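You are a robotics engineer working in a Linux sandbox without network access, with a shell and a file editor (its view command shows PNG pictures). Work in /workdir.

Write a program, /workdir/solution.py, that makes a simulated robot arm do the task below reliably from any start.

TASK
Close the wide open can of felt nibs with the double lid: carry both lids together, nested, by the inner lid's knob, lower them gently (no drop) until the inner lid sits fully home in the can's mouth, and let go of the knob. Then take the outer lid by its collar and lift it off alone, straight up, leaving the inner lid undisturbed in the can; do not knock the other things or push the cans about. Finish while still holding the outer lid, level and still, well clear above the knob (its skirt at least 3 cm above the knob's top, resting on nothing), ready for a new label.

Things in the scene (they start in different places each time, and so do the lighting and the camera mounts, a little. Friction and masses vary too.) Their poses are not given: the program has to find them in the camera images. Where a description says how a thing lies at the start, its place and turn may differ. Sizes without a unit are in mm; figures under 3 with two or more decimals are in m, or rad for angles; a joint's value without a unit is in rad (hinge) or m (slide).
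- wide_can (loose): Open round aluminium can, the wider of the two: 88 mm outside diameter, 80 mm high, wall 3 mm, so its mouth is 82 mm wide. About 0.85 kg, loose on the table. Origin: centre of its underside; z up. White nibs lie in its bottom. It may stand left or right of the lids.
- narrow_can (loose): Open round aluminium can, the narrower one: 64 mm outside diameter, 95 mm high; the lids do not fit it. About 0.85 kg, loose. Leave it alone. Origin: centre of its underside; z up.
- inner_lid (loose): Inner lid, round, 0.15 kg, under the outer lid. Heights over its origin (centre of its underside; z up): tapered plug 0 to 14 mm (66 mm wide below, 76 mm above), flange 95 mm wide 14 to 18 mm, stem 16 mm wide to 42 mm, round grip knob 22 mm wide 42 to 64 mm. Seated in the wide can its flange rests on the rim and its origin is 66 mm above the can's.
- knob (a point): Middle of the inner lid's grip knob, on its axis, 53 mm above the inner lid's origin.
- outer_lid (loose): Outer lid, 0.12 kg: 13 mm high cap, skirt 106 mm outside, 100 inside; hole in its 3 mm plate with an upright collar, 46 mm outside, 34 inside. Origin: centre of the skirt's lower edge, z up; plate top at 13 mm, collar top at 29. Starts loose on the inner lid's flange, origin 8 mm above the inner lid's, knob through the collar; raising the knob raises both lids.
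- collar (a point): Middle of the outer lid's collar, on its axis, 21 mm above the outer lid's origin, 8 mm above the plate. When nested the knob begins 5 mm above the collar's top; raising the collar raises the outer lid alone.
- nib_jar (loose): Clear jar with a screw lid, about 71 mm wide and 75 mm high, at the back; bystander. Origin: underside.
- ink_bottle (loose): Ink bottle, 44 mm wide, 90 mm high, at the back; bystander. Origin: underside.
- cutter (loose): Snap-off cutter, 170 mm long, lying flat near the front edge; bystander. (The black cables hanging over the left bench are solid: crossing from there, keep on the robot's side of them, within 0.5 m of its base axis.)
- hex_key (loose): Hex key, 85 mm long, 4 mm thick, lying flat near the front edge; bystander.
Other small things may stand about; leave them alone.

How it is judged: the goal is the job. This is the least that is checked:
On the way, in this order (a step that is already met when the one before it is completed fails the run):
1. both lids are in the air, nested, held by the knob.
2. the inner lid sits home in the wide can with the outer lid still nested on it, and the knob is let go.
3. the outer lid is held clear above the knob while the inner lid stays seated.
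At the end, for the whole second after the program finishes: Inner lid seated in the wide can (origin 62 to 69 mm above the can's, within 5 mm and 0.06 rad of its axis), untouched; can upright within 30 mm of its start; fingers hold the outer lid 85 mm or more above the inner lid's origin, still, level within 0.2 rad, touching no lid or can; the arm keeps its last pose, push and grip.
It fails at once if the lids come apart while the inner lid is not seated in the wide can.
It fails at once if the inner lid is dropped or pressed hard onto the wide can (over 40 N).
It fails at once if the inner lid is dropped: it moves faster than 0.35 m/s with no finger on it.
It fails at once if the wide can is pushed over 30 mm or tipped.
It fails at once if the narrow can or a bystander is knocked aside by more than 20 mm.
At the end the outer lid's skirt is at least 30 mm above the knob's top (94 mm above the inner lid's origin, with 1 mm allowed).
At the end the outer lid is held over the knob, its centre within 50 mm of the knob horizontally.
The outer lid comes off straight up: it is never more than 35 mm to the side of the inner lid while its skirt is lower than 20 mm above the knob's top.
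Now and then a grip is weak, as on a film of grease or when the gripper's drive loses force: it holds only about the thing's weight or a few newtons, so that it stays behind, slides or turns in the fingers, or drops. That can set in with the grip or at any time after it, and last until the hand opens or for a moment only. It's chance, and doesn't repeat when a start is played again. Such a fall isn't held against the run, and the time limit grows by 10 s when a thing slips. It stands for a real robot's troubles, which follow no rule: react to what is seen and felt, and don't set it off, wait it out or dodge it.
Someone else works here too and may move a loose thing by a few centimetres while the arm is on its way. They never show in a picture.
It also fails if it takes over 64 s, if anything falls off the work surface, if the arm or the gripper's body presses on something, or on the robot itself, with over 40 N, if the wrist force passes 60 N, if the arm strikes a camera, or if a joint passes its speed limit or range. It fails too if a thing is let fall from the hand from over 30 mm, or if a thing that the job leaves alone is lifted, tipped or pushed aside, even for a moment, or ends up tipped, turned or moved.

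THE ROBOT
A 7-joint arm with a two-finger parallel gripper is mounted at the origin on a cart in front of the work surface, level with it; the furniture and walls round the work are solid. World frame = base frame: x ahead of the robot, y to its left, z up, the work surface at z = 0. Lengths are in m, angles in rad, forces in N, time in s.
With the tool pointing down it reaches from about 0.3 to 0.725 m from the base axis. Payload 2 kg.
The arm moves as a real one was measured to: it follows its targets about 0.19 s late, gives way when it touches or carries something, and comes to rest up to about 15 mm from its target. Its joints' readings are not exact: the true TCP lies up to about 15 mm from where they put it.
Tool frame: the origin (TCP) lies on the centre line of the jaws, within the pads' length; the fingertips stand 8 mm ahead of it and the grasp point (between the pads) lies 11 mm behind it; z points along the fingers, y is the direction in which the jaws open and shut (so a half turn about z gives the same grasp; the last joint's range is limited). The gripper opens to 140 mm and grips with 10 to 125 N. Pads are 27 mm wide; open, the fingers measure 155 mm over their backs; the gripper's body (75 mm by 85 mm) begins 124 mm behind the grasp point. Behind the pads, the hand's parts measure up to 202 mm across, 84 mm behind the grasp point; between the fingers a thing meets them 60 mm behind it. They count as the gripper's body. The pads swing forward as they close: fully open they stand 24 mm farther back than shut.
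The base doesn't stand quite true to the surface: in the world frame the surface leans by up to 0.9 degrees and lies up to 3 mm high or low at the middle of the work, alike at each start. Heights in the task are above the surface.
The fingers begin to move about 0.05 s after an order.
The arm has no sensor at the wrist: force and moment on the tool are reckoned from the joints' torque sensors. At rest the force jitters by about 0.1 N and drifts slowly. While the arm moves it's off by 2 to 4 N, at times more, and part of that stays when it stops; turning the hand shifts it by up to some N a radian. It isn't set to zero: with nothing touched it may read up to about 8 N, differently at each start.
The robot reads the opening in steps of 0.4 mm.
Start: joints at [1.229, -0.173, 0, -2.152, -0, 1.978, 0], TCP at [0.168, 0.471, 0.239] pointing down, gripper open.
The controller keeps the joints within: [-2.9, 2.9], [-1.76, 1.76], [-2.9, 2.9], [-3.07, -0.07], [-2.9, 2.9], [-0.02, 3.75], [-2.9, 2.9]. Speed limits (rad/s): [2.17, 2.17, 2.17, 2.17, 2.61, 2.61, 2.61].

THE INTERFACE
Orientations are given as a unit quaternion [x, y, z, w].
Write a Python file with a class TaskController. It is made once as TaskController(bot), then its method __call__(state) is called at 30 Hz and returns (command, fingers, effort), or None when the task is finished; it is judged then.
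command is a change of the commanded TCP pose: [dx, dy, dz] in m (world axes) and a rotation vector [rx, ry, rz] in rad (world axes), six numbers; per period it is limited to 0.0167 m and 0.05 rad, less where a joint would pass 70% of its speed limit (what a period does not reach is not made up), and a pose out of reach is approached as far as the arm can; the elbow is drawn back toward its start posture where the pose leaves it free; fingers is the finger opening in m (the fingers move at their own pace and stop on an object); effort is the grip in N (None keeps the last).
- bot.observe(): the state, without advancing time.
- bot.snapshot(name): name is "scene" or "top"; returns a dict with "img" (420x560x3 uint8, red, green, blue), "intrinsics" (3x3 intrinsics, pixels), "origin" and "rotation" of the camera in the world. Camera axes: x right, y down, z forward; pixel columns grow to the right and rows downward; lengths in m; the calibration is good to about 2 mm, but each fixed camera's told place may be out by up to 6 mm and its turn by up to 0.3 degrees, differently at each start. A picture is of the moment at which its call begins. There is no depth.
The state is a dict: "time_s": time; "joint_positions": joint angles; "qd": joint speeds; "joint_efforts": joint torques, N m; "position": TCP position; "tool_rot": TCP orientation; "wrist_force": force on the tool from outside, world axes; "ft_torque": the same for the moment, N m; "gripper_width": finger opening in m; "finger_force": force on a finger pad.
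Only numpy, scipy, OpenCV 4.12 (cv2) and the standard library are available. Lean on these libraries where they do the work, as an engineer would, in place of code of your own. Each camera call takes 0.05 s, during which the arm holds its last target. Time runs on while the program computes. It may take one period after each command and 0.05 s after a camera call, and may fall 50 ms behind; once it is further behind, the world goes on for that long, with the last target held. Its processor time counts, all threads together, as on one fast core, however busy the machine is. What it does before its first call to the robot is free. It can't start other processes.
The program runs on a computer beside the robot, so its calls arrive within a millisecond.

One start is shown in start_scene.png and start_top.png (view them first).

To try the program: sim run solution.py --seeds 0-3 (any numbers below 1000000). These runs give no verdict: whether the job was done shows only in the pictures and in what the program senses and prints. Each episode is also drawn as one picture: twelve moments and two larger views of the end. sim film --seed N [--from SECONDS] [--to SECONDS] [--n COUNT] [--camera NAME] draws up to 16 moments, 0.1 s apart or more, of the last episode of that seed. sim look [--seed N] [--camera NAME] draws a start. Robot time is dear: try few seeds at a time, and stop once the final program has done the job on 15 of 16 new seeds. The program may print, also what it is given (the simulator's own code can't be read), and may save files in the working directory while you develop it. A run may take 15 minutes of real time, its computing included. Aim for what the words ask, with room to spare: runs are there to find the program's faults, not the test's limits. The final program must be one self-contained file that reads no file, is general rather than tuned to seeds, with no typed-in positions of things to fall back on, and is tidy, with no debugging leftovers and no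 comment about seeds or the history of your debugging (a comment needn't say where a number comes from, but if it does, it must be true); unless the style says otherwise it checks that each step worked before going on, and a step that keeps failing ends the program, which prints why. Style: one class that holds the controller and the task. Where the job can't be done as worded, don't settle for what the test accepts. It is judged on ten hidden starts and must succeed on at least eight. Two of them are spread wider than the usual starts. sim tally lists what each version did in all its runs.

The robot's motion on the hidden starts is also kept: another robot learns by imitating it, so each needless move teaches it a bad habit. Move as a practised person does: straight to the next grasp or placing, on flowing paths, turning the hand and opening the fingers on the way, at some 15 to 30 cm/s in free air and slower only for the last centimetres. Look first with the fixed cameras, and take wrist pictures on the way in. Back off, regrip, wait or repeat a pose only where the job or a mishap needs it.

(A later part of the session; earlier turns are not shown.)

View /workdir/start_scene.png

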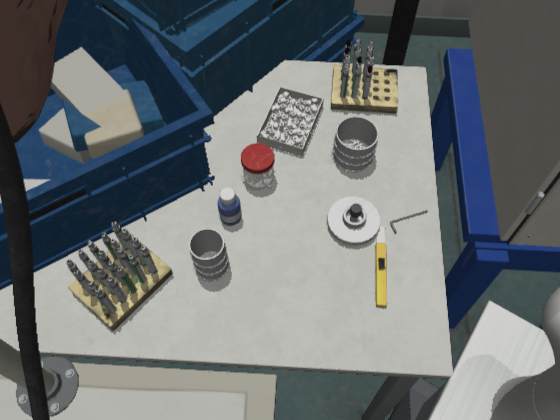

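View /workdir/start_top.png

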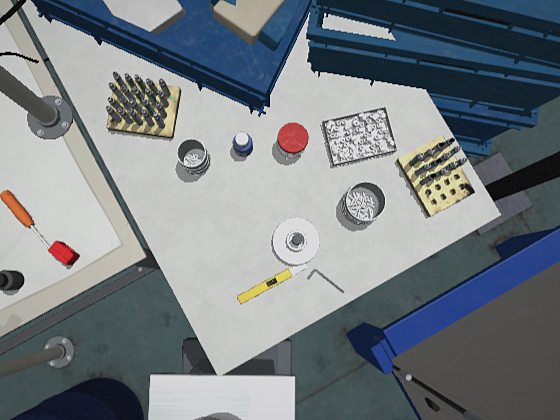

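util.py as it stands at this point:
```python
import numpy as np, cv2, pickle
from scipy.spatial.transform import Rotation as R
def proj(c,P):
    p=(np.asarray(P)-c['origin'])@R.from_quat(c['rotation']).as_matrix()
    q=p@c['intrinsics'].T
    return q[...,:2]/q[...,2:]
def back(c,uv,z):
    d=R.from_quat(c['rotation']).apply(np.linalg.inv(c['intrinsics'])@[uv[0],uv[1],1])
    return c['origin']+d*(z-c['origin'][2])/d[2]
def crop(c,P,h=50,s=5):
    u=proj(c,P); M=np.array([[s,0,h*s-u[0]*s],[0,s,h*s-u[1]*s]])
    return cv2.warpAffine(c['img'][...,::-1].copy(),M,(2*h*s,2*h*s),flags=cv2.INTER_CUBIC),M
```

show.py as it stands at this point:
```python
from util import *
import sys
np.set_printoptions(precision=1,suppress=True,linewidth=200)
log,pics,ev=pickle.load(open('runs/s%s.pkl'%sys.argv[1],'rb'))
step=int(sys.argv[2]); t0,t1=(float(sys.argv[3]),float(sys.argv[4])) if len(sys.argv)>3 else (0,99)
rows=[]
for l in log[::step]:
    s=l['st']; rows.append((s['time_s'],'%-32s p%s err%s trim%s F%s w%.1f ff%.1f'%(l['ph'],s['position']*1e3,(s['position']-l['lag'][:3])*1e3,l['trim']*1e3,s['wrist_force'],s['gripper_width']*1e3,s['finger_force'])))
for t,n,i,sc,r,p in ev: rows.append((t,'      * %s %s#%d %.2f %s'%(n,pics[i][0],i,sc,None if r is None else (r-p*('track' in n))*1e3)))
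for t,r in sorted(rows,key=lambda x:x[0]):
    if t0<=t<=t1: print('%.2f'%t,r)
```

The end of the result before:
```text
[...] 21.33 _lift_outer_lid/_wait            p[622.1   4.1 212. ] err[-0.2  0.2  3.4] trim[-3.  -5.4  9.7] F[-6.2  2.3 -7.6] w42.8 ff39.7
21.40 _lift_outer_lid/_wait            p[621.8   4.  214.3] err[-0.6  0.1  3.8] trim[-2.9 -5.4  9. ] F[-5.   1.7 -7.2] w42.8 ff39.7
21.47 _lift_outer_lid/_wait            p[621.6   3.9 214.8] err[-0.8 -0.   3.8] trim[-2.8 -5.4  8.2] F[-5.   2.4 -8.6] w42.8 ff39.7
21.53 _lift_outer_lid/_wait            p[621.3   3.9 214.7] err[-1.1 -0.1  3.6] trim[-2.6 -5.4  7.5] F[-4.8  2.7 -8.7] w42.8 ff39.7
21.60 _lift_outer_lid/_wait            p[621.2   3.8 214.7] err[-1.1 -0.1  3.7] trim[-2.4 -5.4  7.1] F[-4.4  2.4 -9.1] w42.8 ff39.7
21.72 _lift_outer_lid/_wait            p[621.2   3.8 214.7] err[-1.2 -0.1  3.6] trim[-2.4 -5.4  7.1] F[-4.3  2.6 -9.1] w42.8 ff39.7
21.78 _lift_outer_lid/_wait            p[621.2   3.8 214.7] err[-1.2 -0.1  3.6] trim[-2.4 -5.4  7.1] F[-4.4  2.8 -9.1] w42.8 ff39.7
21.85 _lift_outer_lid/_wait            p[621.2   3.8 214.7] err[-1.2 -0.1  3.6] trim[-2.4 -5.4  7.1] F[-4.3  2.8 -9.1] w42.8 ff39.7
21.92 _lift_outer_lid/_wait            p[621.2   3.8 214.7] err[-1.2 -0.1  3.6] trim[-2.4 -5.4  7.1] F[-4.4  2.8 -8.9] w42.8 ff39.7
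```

```bash
cd /workdir; cat > ident.py <<'E'
from util import *
import sys
np.set_printoptions(precision=4,suppress=True,linewidth=200)
DH=[(0,.333,0),(0,0,-1),(0,.316,1),(.0825,0,1),(-.0825,.384,-1),(0,0,1),(.088,0,1)]
def fk(q,L=.107):
    T=np.eye(4); ax=[];og=[]
    for (a,d,al),th in zip(DH,q):
        al*=np.pi/2; ca,sa,c,s=np.cos(al),np.sin(al),np.cos(th),np.sin(th)
        T=T@np.array([[c,-s,0,a],[s*ca,c*ca,-sa,-d*sa],[s*sa,c*sa,ca,d*ca],[0,0,0,1]])
        ax.append(T[:3,2]);og.append(T[:3,3])
    p=T[:3,3]+L*T[:3,2]; ax=np.array(ax)
    return p,T[:3,:3],np.vstack([np.cross(ax,p-np.array(og)).T,ax.T])
def down(a): return R.from_euler('z',a-np.pi/2)*R.from_euler('y',np.pi)
def load(f):
    if f=='m0':
        log,_=pickle.load(open('m0.pkl','rb')); S=[l[0] for l in log]; C=[(l[1],R.from_quat(l[2])) for l in log]
    else:
        log=pickle.load(open('runs/s%s.pkl'%f,'rb'))[0]; S=[l['st'] for l in log]
        C=[(l['cmd'][:3],down(l['cmd'][3]) if len(l['cmd'])==4 else R.from_rotvec(l['cmd'][3:])) for l in log]; C=[C[0]]+C[:-1]
    t=np.array([s['time_s'] for s in S]); q=np.array([s['joint_positions'] for s in S]); qd=np.array([s['qd'] for s in S])
    p,Rm,_=fk(q[0],0); L=(S[0]['position']-p)@Rm[:,2]
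    E=[];Js=[];TE=[]
    for s,(cp,cr) in zip(S,C):
        p,Rm,J=fk(s['joint_positions'],L)
        e=np.r_[cp-s['position'],(cr*R.from_quat(s['tool_rot']).inv()).as_rotvec()]
        E.append(np.linalg.pinv(J)@e);Js.append(J);TE.append(e)
    return t,q,qd,np.array(E),np.array(Js),np.array(TE),S,L
if __name__=='__main__':
    def plot(series,w=1800,h=190):
        im=np.full((h,w,3),255,np.uint8); cv2.line(im,(0,h//2),(w,h//2),(180,)*3)
        for t,y,sc,col in series: cv2.polylines(im,[np.c_[t/t[-1]*w,h/2-y/sc*h/2].astype(np.int32)],False,col,1,cv2.LINE_AA)
        im[-1]=0; return im
    t,q,qd,E,J,TE,S,L=load(sys.argv[1]); print(L,t[-1],fk(q[300],L)[0]-S[300]['position'],q[300])
    cv2.imwrite('v.png',np.vstack([plot([(t,E[:,i],.05,(0,0,255)),(t,qd[:,i]*.19,.05,(255,0,0)),(t,E[:,i]-qd[:,i]*.19,.05,(0,150,0))]) for i in range(7)]))
E
python3 ident.py 0
```

View /workdir/v.png

```bash
cd /workdir; python3 show.py 0 3 7.6 14
```

```text
0.34286599999999984 21.95 [ 0. -0.  0.] [ 0.0132  0.2651 -0.0129 -1.8415  0.0158  2.0981 -2.3783]
```

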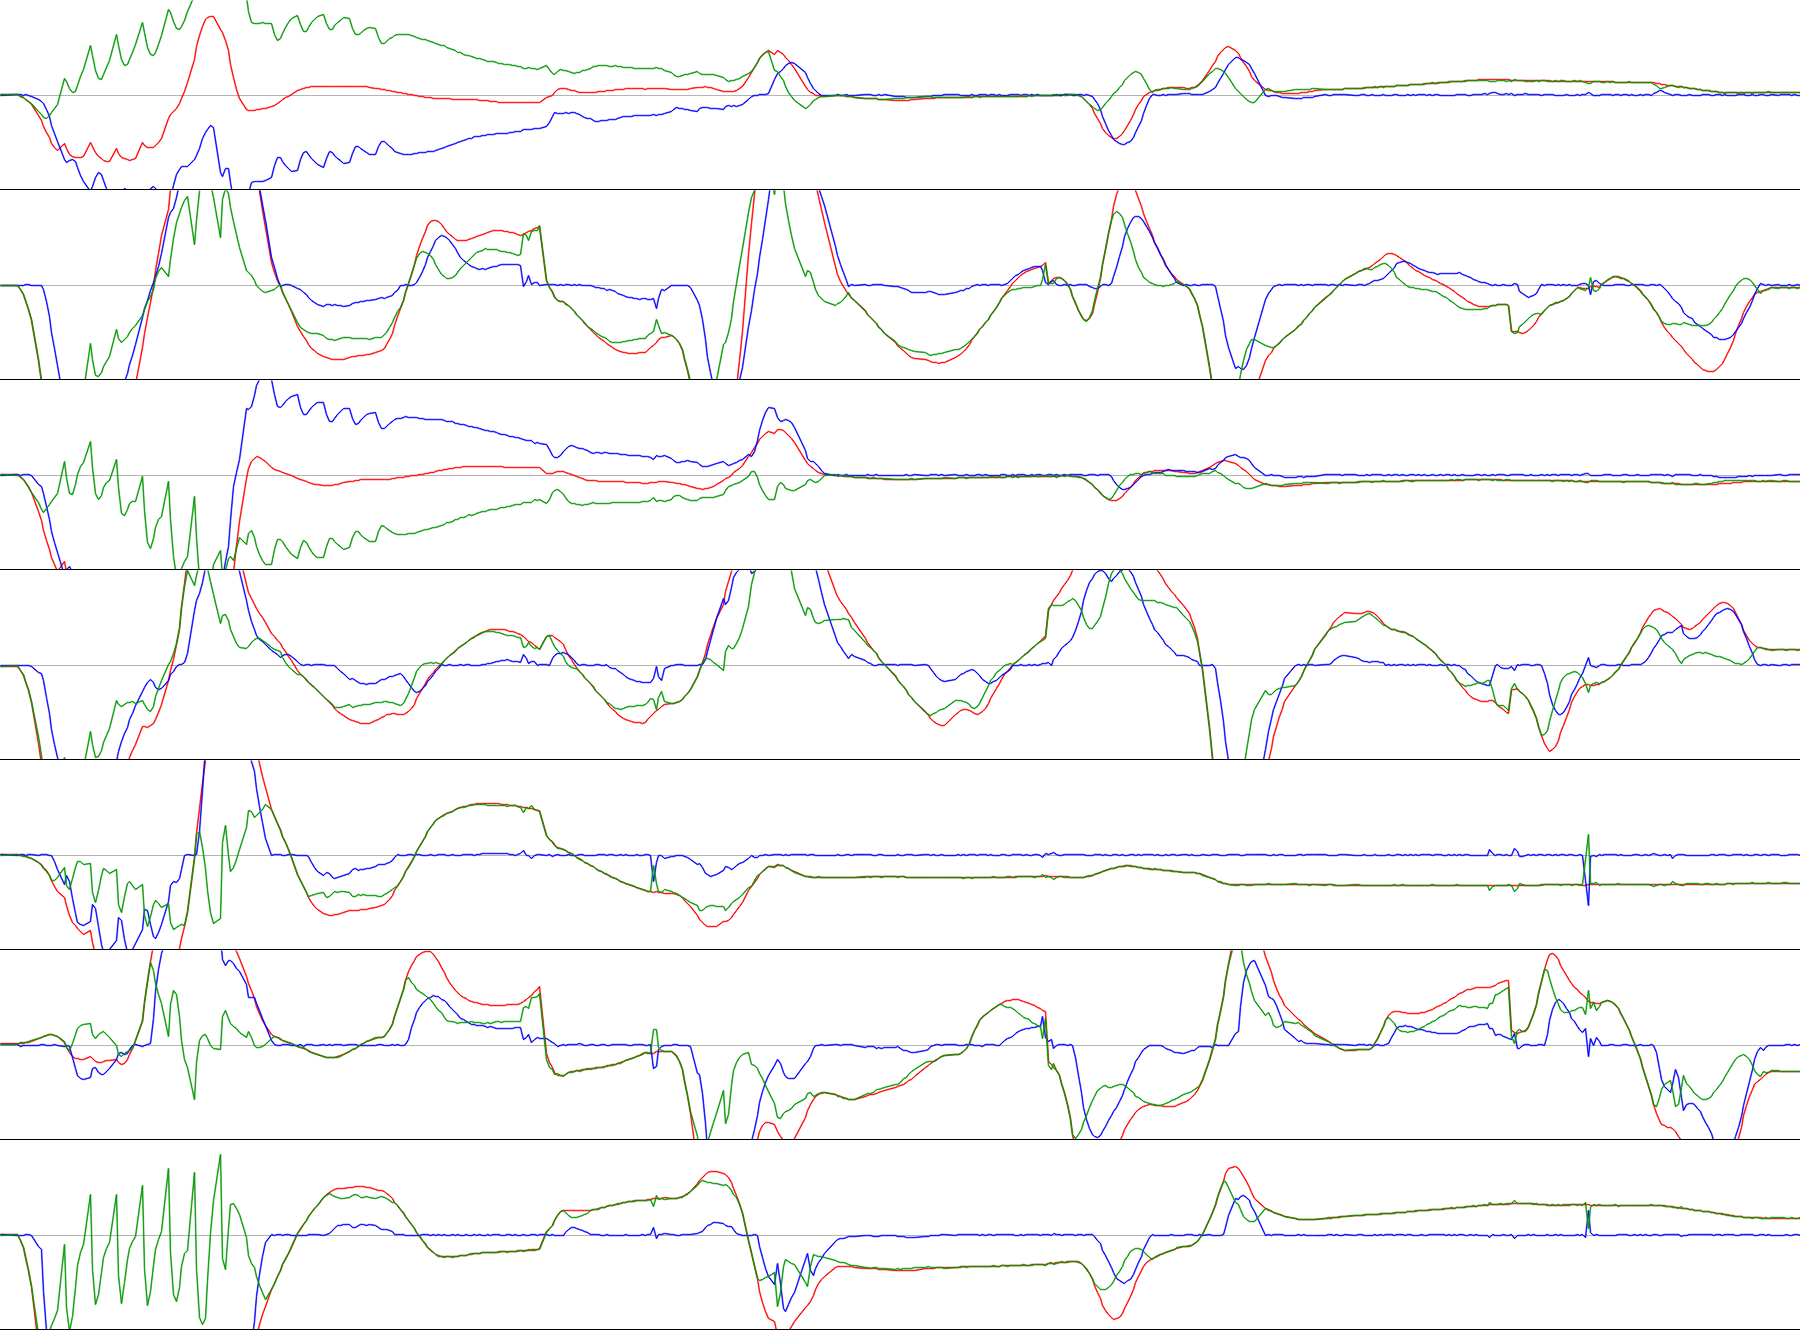

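```text
7.63 _take_knob/_wait                 p[521.9 -65.9  52.6] err[7.4 0.2 0.2] trim[-2.9  0.2  6.5] F[-3.1  3.  -7.9] w36.9 ff0.0
7.73 _take_knob/_wait                 p[520.7 -65.6  52.9] err[6.1 0.5 0.5] trim[-4.4  0.1  6.4] F[-2.2  3.5 -8.2] w36.9 ff0.0
7.83 _take_knob/_wait                 p[519.  -65.2  52.9] err[4.4 0.9 0.5] trim[-5.8 -0.1  6.3] F[-1.7  3.1 -7.1] w36.9 ff0.0
7.93 _take_knob/_grip/_wait           p[517.2 -65.   52.9] err[2.6 1.1 0.5] trim[-5.8 -0.1  6.3] F[-0.8  3.1 -7.5] w34.7 ff0.0
8.03 _take_knob/_grip/_wait           p[515.9 -65.   53.6] err[1.3 1.1 1.2] trim[-5.8 -0.1  6.3] F[-1.   2.7 -8.6] w19.3 ff40.3
8.10       * _track_held_lids scene#17 0.27 None
8.10       * _find_can scene#17 0.52 [614.2  10.4   0. ]
8.18 _carry_to_can/_home_in           p[514.7 -64.7  53.2] err[0.1 1.4 0.8] trim[-5.9 -0.6  6. ] F[-1.   3.  -6.4] w19.3 ff40.6
8.28 _carry_to_can/_home_in           p[514.6 -64.7  53.2] err[0.  1.4 0.8] trim[-5.9 -1.1  5.8] F[-1.2  3.2 -6.4] w19.3 ff40.6
8.38 _carry_to_can/_home_in           p[514.6 -64.7  53.2] err[0.1 1.3 0.6] trim[-5.9 -1.5  5.6] F[-1.5  3.3 -7.8] w19.3 ff40.4
8.42       * _track_held_lids scene#18 0.28 None
8.42       * _find_can scene#18 0.52 [614.2  10.4   0. ]
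8.53 _carry_to_can/_home_in           p[513.4 -65.2  54.5] err[-1.2  0.9 -4.5] trim[-5.6 -2.   6.6] F[ -1.3   3.7 -10.4] w19.3 ff40.3
8.63 _carry_to_can/_home_in           p[511.3 -65.5  59.8] err[ -3.3   0.6 -10.5] trim[-4.9 -2.2  8.1] F[ -4.    2.  -13.1] w19.3 ff40.3
8.73 _carry_to_can/_home_in           p[510.1 -65.3  73.2] err[ -4.5   0.8 -13.1] trim[-3.  -2.5 10.4] F[ -3.1   2.8 -12.8] w19.3 ff40.3
8.73       * _track_held_lids scene#19 0.31 [-11.2   7.  -53.1]
8.73       * _find_can scene#19 0.52 [614.2  10.4   0. ]
8.88 _carry_to_can/_home_in           p[512.3 -64.9 103.5] err[-2.3  1.2 -9.8] trim[-2.1 -2.8 11.9] F[ -4.    3.2 -11.8] w19.3 ff40.3
8.98 _carry_to_can/_home_in           p[513.4 -64.6 124.7] err[-1.2  1.5 -6.5] trim[-1.7 -3.3 13.4] F[ -4.8   1.5 -10.2] w19.3 ff40.3
9.05       * _track_held_lids scene#20 0.31 [ -7.3   5.  -53.1]
9.05       * _find_can scene#20 0.52 [614.2  10.4   0. ]
9.13 _carry_to_can/_home_in           p[518.  -63.1 153.6] err[-0.2  1.6  0.7] trim[-1.5 -4.  14.1] F[-5.3  2.5 -9.6] w19.3 ff40.3
9.23 _carry_to_can/_home_in           p[523.3 -60.6 165.4] err[-2.4  1.1  4.9] trim[-1.1 -4.4 13. ] F[-6.4  0.7 -9.5] w19.3 ff40.3
9.33 _carry_to_can/_home_in           p[531.3 -54.6 171.9] err[-6.1  0.3  8.9] trim[ 0.3 -4.5 11.5] F[-5.3  1.4 -9.1] w19.3 ff40.3
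9.37       * _track_held_lids scene#21 0.33 [ -6.7   5.7 -53.1]
9.37       * _find_can scene#21 0.52 [614.2  10.4   0. ]
9.48 _carry_to_can/_home_in           p[549.6 -39.9 173.6] err[-10.2  -1.9  10.5] trim[ 2.5 -4.   9.2] F[ -3.3   0.7 -10. ] w19.3 ff40.3
9.58 _carry_to_can/_home_in           p[563.8 -28.7 171.2] err[-12.5  -3.6   8.1] trim[ 4.  -3.1  7.7] F[-8.1  0.4 -8.2] w19.3 ff40.3
9.68 _carry_to_can/_home_in           p[581.2 -16.2 168.7] err[-11.5  -2.5   5.6] trim[ 6.5 -2.4  6. ] F[-5.9 -0.5 -9.6] w19.3 ff40.3
9.68       * _track_held_lids scene#22 0.36 [ -6.9   5.7 -53.1]
9.68       * _find_can scene#22 0.26 None
9.73       * _find_can top#23 0.08 None
9.88 _carry_to_can/_home_in           p[608.9   2.  160.3] err[-6.5  0.7 -0.1] trim[ 8.  -2.5  5.9] F[-6.8  0.1 -8. ] w19.3 ff40.3
9.98 _carry_to_can/_home_in           p[616.6   5.  154.9] err[-3.5  0.6 -1.4] trim[ 9.3 -2.7  6.1] F[-6.  -0.8 -8. ] w19.3 ff40.3
10.05       * _track_held_lids scene#24 0.37 [ -6.9   6.2 -53.1]
10.05       * _find_can scene#24 0.13 None
10.10       * _find_can top#25 0.09 None
10.18 _carry_to_can/_home_in           p[623.4   5.7 144.8] err[ 1.8  0.3 -3.5] trim[ 9.1 -2.9  7.6] F[-4.6  1.4 -8.3] w19.3 ff40.3
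10.28 _carry_to_can/_home_in           p[624.7   5.6 143.1] err[ 3.1  0.3 -4.1] trim[ 8.2 -2.9  8.8] F[-5.   0.  -8.8] w19.3 ff40.3
10.38 _carry_to_can/_home_in           p[625.7   5.7 143.6] err[ 4.1  0.3 -3.5] trim[ 7.1 -3.  10. ] F[-6.   0.5 -8.6] w19.3 ff40.3
10.42       * _track_held_lids scene#26 0.38 [ -7.3   6.1 -53.1]
10.42       * _find_can scene#26 0.12 None
10.47       * _find_can top#27 0.08 None
10.58 _carry_to_can/_home_in           p[627.    5.7 145.2] err[ 5.7  1.1 -1.8] trim[ 4.6 -3.5 11. ] F[-6.   1.5 -9.7] w19.3 ff40.3
10.68 _carry_to_can/_home_in           p[626.9   5.7 145.3] err[ 5.8  1.5 -1.8] trim[ 3.1 -3.9 11.5] F[-5.5  1.4 -9.7] w19.3 ff40.3
10.78 _carry_to_can/_home_in           p[626.6   5.7 145.2] err[ 5.5  1.5 -1.9] trim[ 0.6 -4.6 12.5] F[-5.8  1.6 -9. ] w19.3 ff40.3
10.78       * _track_held_lids scene#28 0.39 [ -7.3   6.3 -53.1]
10.78       * _find_can scene#28 0.12 None
10.83       * _find_can top#29 0.09 None
10.98 _carry_to_can/_home_in           p[626.3   5.3 145.3] err[ 5.1  1.2 -1.7] trim[-0.9 -5.  13. ] F[-5.2  1.9 -9.6] w19.3 ff40.3
11.08 _carry_to_can/_home_in           p[626.    5.  145.9] err[ 4.8  0.8 -1.2] trim[-2.4 -5.3 13.4] F[ -5.5   1.7 -10.4] w19.3 ff40.3
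11.15       * _track_held_lids scene#30 0.38 [ -7.4   6.4 -53.1]
11.15       * _find_can scene#30 0.12 None
11.20       * _find_can top#31 0.08 None
11.28 _carry_to_can/_home_in           p[625.4   4.1 148.2] err[ 4.2 -0.   1.1] trim[-4.5 -5.4 13.2] F[ -6.5   1.3 -11.6] w19.3 ff40.3
11.38 _carry_to_can/_home_in           p[625.1   3.9 148.9] err[ 4.  -0.3  1.9] trim[-5.8 -5.3 12.7] F[ -6.6   1.6 -11.4] w19.3 ff40.3
11.48 _carry_to_can/_home_in           p[624.    3.8 149. ] err[ 2.8 -0.3  1.9] trim[-6.8 -5.2 12.1] F[ -5.8   1.3 -11.8] w19.3 ff40.3
11.52       * _track_held_lids scene#32 0.36 [ -7.4   6.5 -53.1]
11.52       * _find_can scene#32 0.12 None
11.57       * _find_can top#33 0.08 None
11.68 _seat_lids/_feel_down            p[620.8   3.8 147.9] err[-0.4 -0.3  0.9] trim[-6.9 -5.  12.1] F[-4.4  1.5 -9.6] w19.3 ff40.3
11.78 _seat_lids/_feel_down            p[619.8   3.8 147.7] err[-1.3 -0.3  0.6] trim[-6.6 -4.9 12.1] F[-3.4  1.3 -9.6] w19.3 ff40.3
11.88 _seat_lids/_feel_down            p[619.3   3.8 147.4] err[-1.9 -0.4  0.4] trim[-6.1 -4.8 12.1] F[-3.1  1.1 -9.4] w19.3 ff40.3
11.98 _seat_lids/_feel_down            p[618.    3.8 146.2] err[-3.1 -0.3  1.3] trim[-5.3 -4.7 12.1] F[-2.8  0.8 -9.3] w19.3 ff40.3
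12.08 _seat_lids/_feel_down            p[615.8   3.8 144.1] err[-5.3 -0.3  3.6] trim[-4.  -4.6 12.1] F[-3.5  1.  -8.6] w19.3 ff40.3
12.18 _seat_lids/_feel_down            p[613.8   3.8 142.1] err[-7.4 -0.3  4.9] trim[-2.5 -4.5 12.1] F[-3.8  1.2 -9.9] w19.3 ff40.3
12.28 _seat_lids/_feel_down            p[612.7   3.8 140.9] err[-8.4 -0.4  5.9] trim[-1.  -4.4 12.1] F[-4.9  1.7 -8.6] w19.3 ff40.3
12.38 _seat_lids/_feel_down            p[612.9   3.8 139.9] err[-8.3 -0.4  7.1] trim[ 0.5 -4.3 12.1] F[-5.7  1.8 -7.4] w19.3 ff40.3
12.48 _seat_lids/_feel_down            p[613.6   3.8 138.2] err[-7.5 -0.4  7.7] trim[ 2.  -4.2 12.1] F[-4.4  1.7 -7.6] w19.3 ff40.3
12.58 _seat_lids/_feel_down            p[614.3   3.7 135.9] err[-6.8 -0.4  7.5] trim[ 3.5 -4.1 12.1] F[-4.3  2.2 -7.8] w19.3 ff40.3
12.68 _seat_lids/_feel_down            p[615.1   3.7 133.1] err[-6.1 -0.4  7. ] trim[ 5.  -4.  12.1] F[-5.3  1.4 -8. ] w19.3 ff40.3
12.78 _seat_lids/_uncover_can/_wait    p[616.    3.6 132.1] err[-5.1 -0.6  0. ] trim[ 6.5 -3.8 12.1] F[-5.3  2.8 -4.6] w19.3 ff40.6
12.88 _seat_lids/_uncover_can/_wait    p[616.7   3.6 132.2] err[-4.4 -0.5  0.2] trim[ 7.9 -3.6 12.1] F[-5.2  2.2 -8.6] w19.3 ff40.3
12.98 _seat_lids/_uncover_can/_wait    p[618.7   3.6 134. ] err[-2.5 -0.5  2. ] trim[ 8.9 -3.5 11.7] F[-5.3  0.7 -9.6] w19.3 ff40.3
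13.08 _seat_lids/_uncover_can/_wait    p[621.7   3.7 136.9] err[ 0.6 -0.5  3.8] trim[ 9.1 -3.3 10.7] F[-5.1  1.7 -9.2] w19.3 ff40.3
13.18 _seat_lids/_uncover_can/_wait    p[624.8   3.7 141.4] err[ 3.7 -0.5  2.8] trim[ 8.3 -3.2  9.7] F[ -6.2   1.3 -10.6] w19.3 ff40.3
13.28 _seat_lids/_uncover_can/_wait    p[627.3   3.8 148.5] err[ 6.  -0.3 -1.2] trim[ 6.8 -3.1  9.7] F[ -6.5  -1.3 -12.2] w19.3 ff40.3
13.38 _seat_lids/_uncover_can/_wait    p[630.1   3.3 158.1] err[ 7.6  0.7 -5. ] trim[ 5.3 -3.1 10.8] F[ -6.7   1.8 -11.4] w19.3 ff40.3
13.48 _seat_lids/_uncover_can/_wait    p[633.6   0.3 168.3] err[ 7.   2.2 -4.8] trim[ 3.8 -3.6 12.3] F[ -7.3   3.1 -10.7] w19.3 ff40.3
13.58 _seat_lids/_uncover_can/_wait    p[637.1  -6.6 177.4] err[ 3.2  3.4 -0.1] trim[ 2.5 -4.6 12.9] F[ -4.9   1.7 -10.1] w19.3 ff40.3
13.68 _seat_lids/_uncover_can/_wait    p[641.2 -17.  183.7] err[-1.5  2.7  5.6] trim[ 2.5 -5.5 11.8] F[-6.3  2.1 -9.4] w19.3 ff40.3
13.78 _seat_lids/_uncover_can/_wait    p[646.2 -28.3 186.1] err[-4.7  0.5  8. ] trim[ 3.6 -5.9 10.3] F[-5.2  3.  -8.9] w19.3 ff40.3
13.88 _seat_lids/_uncover_can/_wait    p[651.1 -37.1 184.8] err[-5.3 -2.2  6.7] trim[ 5.1 -5.5  8.8] F[-6.4  4.  -7.5] w19.3 ff40.3
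13.98 _seat_lids/_uncover_can/_wait    p[655.1 -41.6 181.4] err[-3.7 -4.   3.3] trim[ 6.4 -4.4  7.5] F[-7.6  2.4 -7.6] w19.3 ff40.3
```

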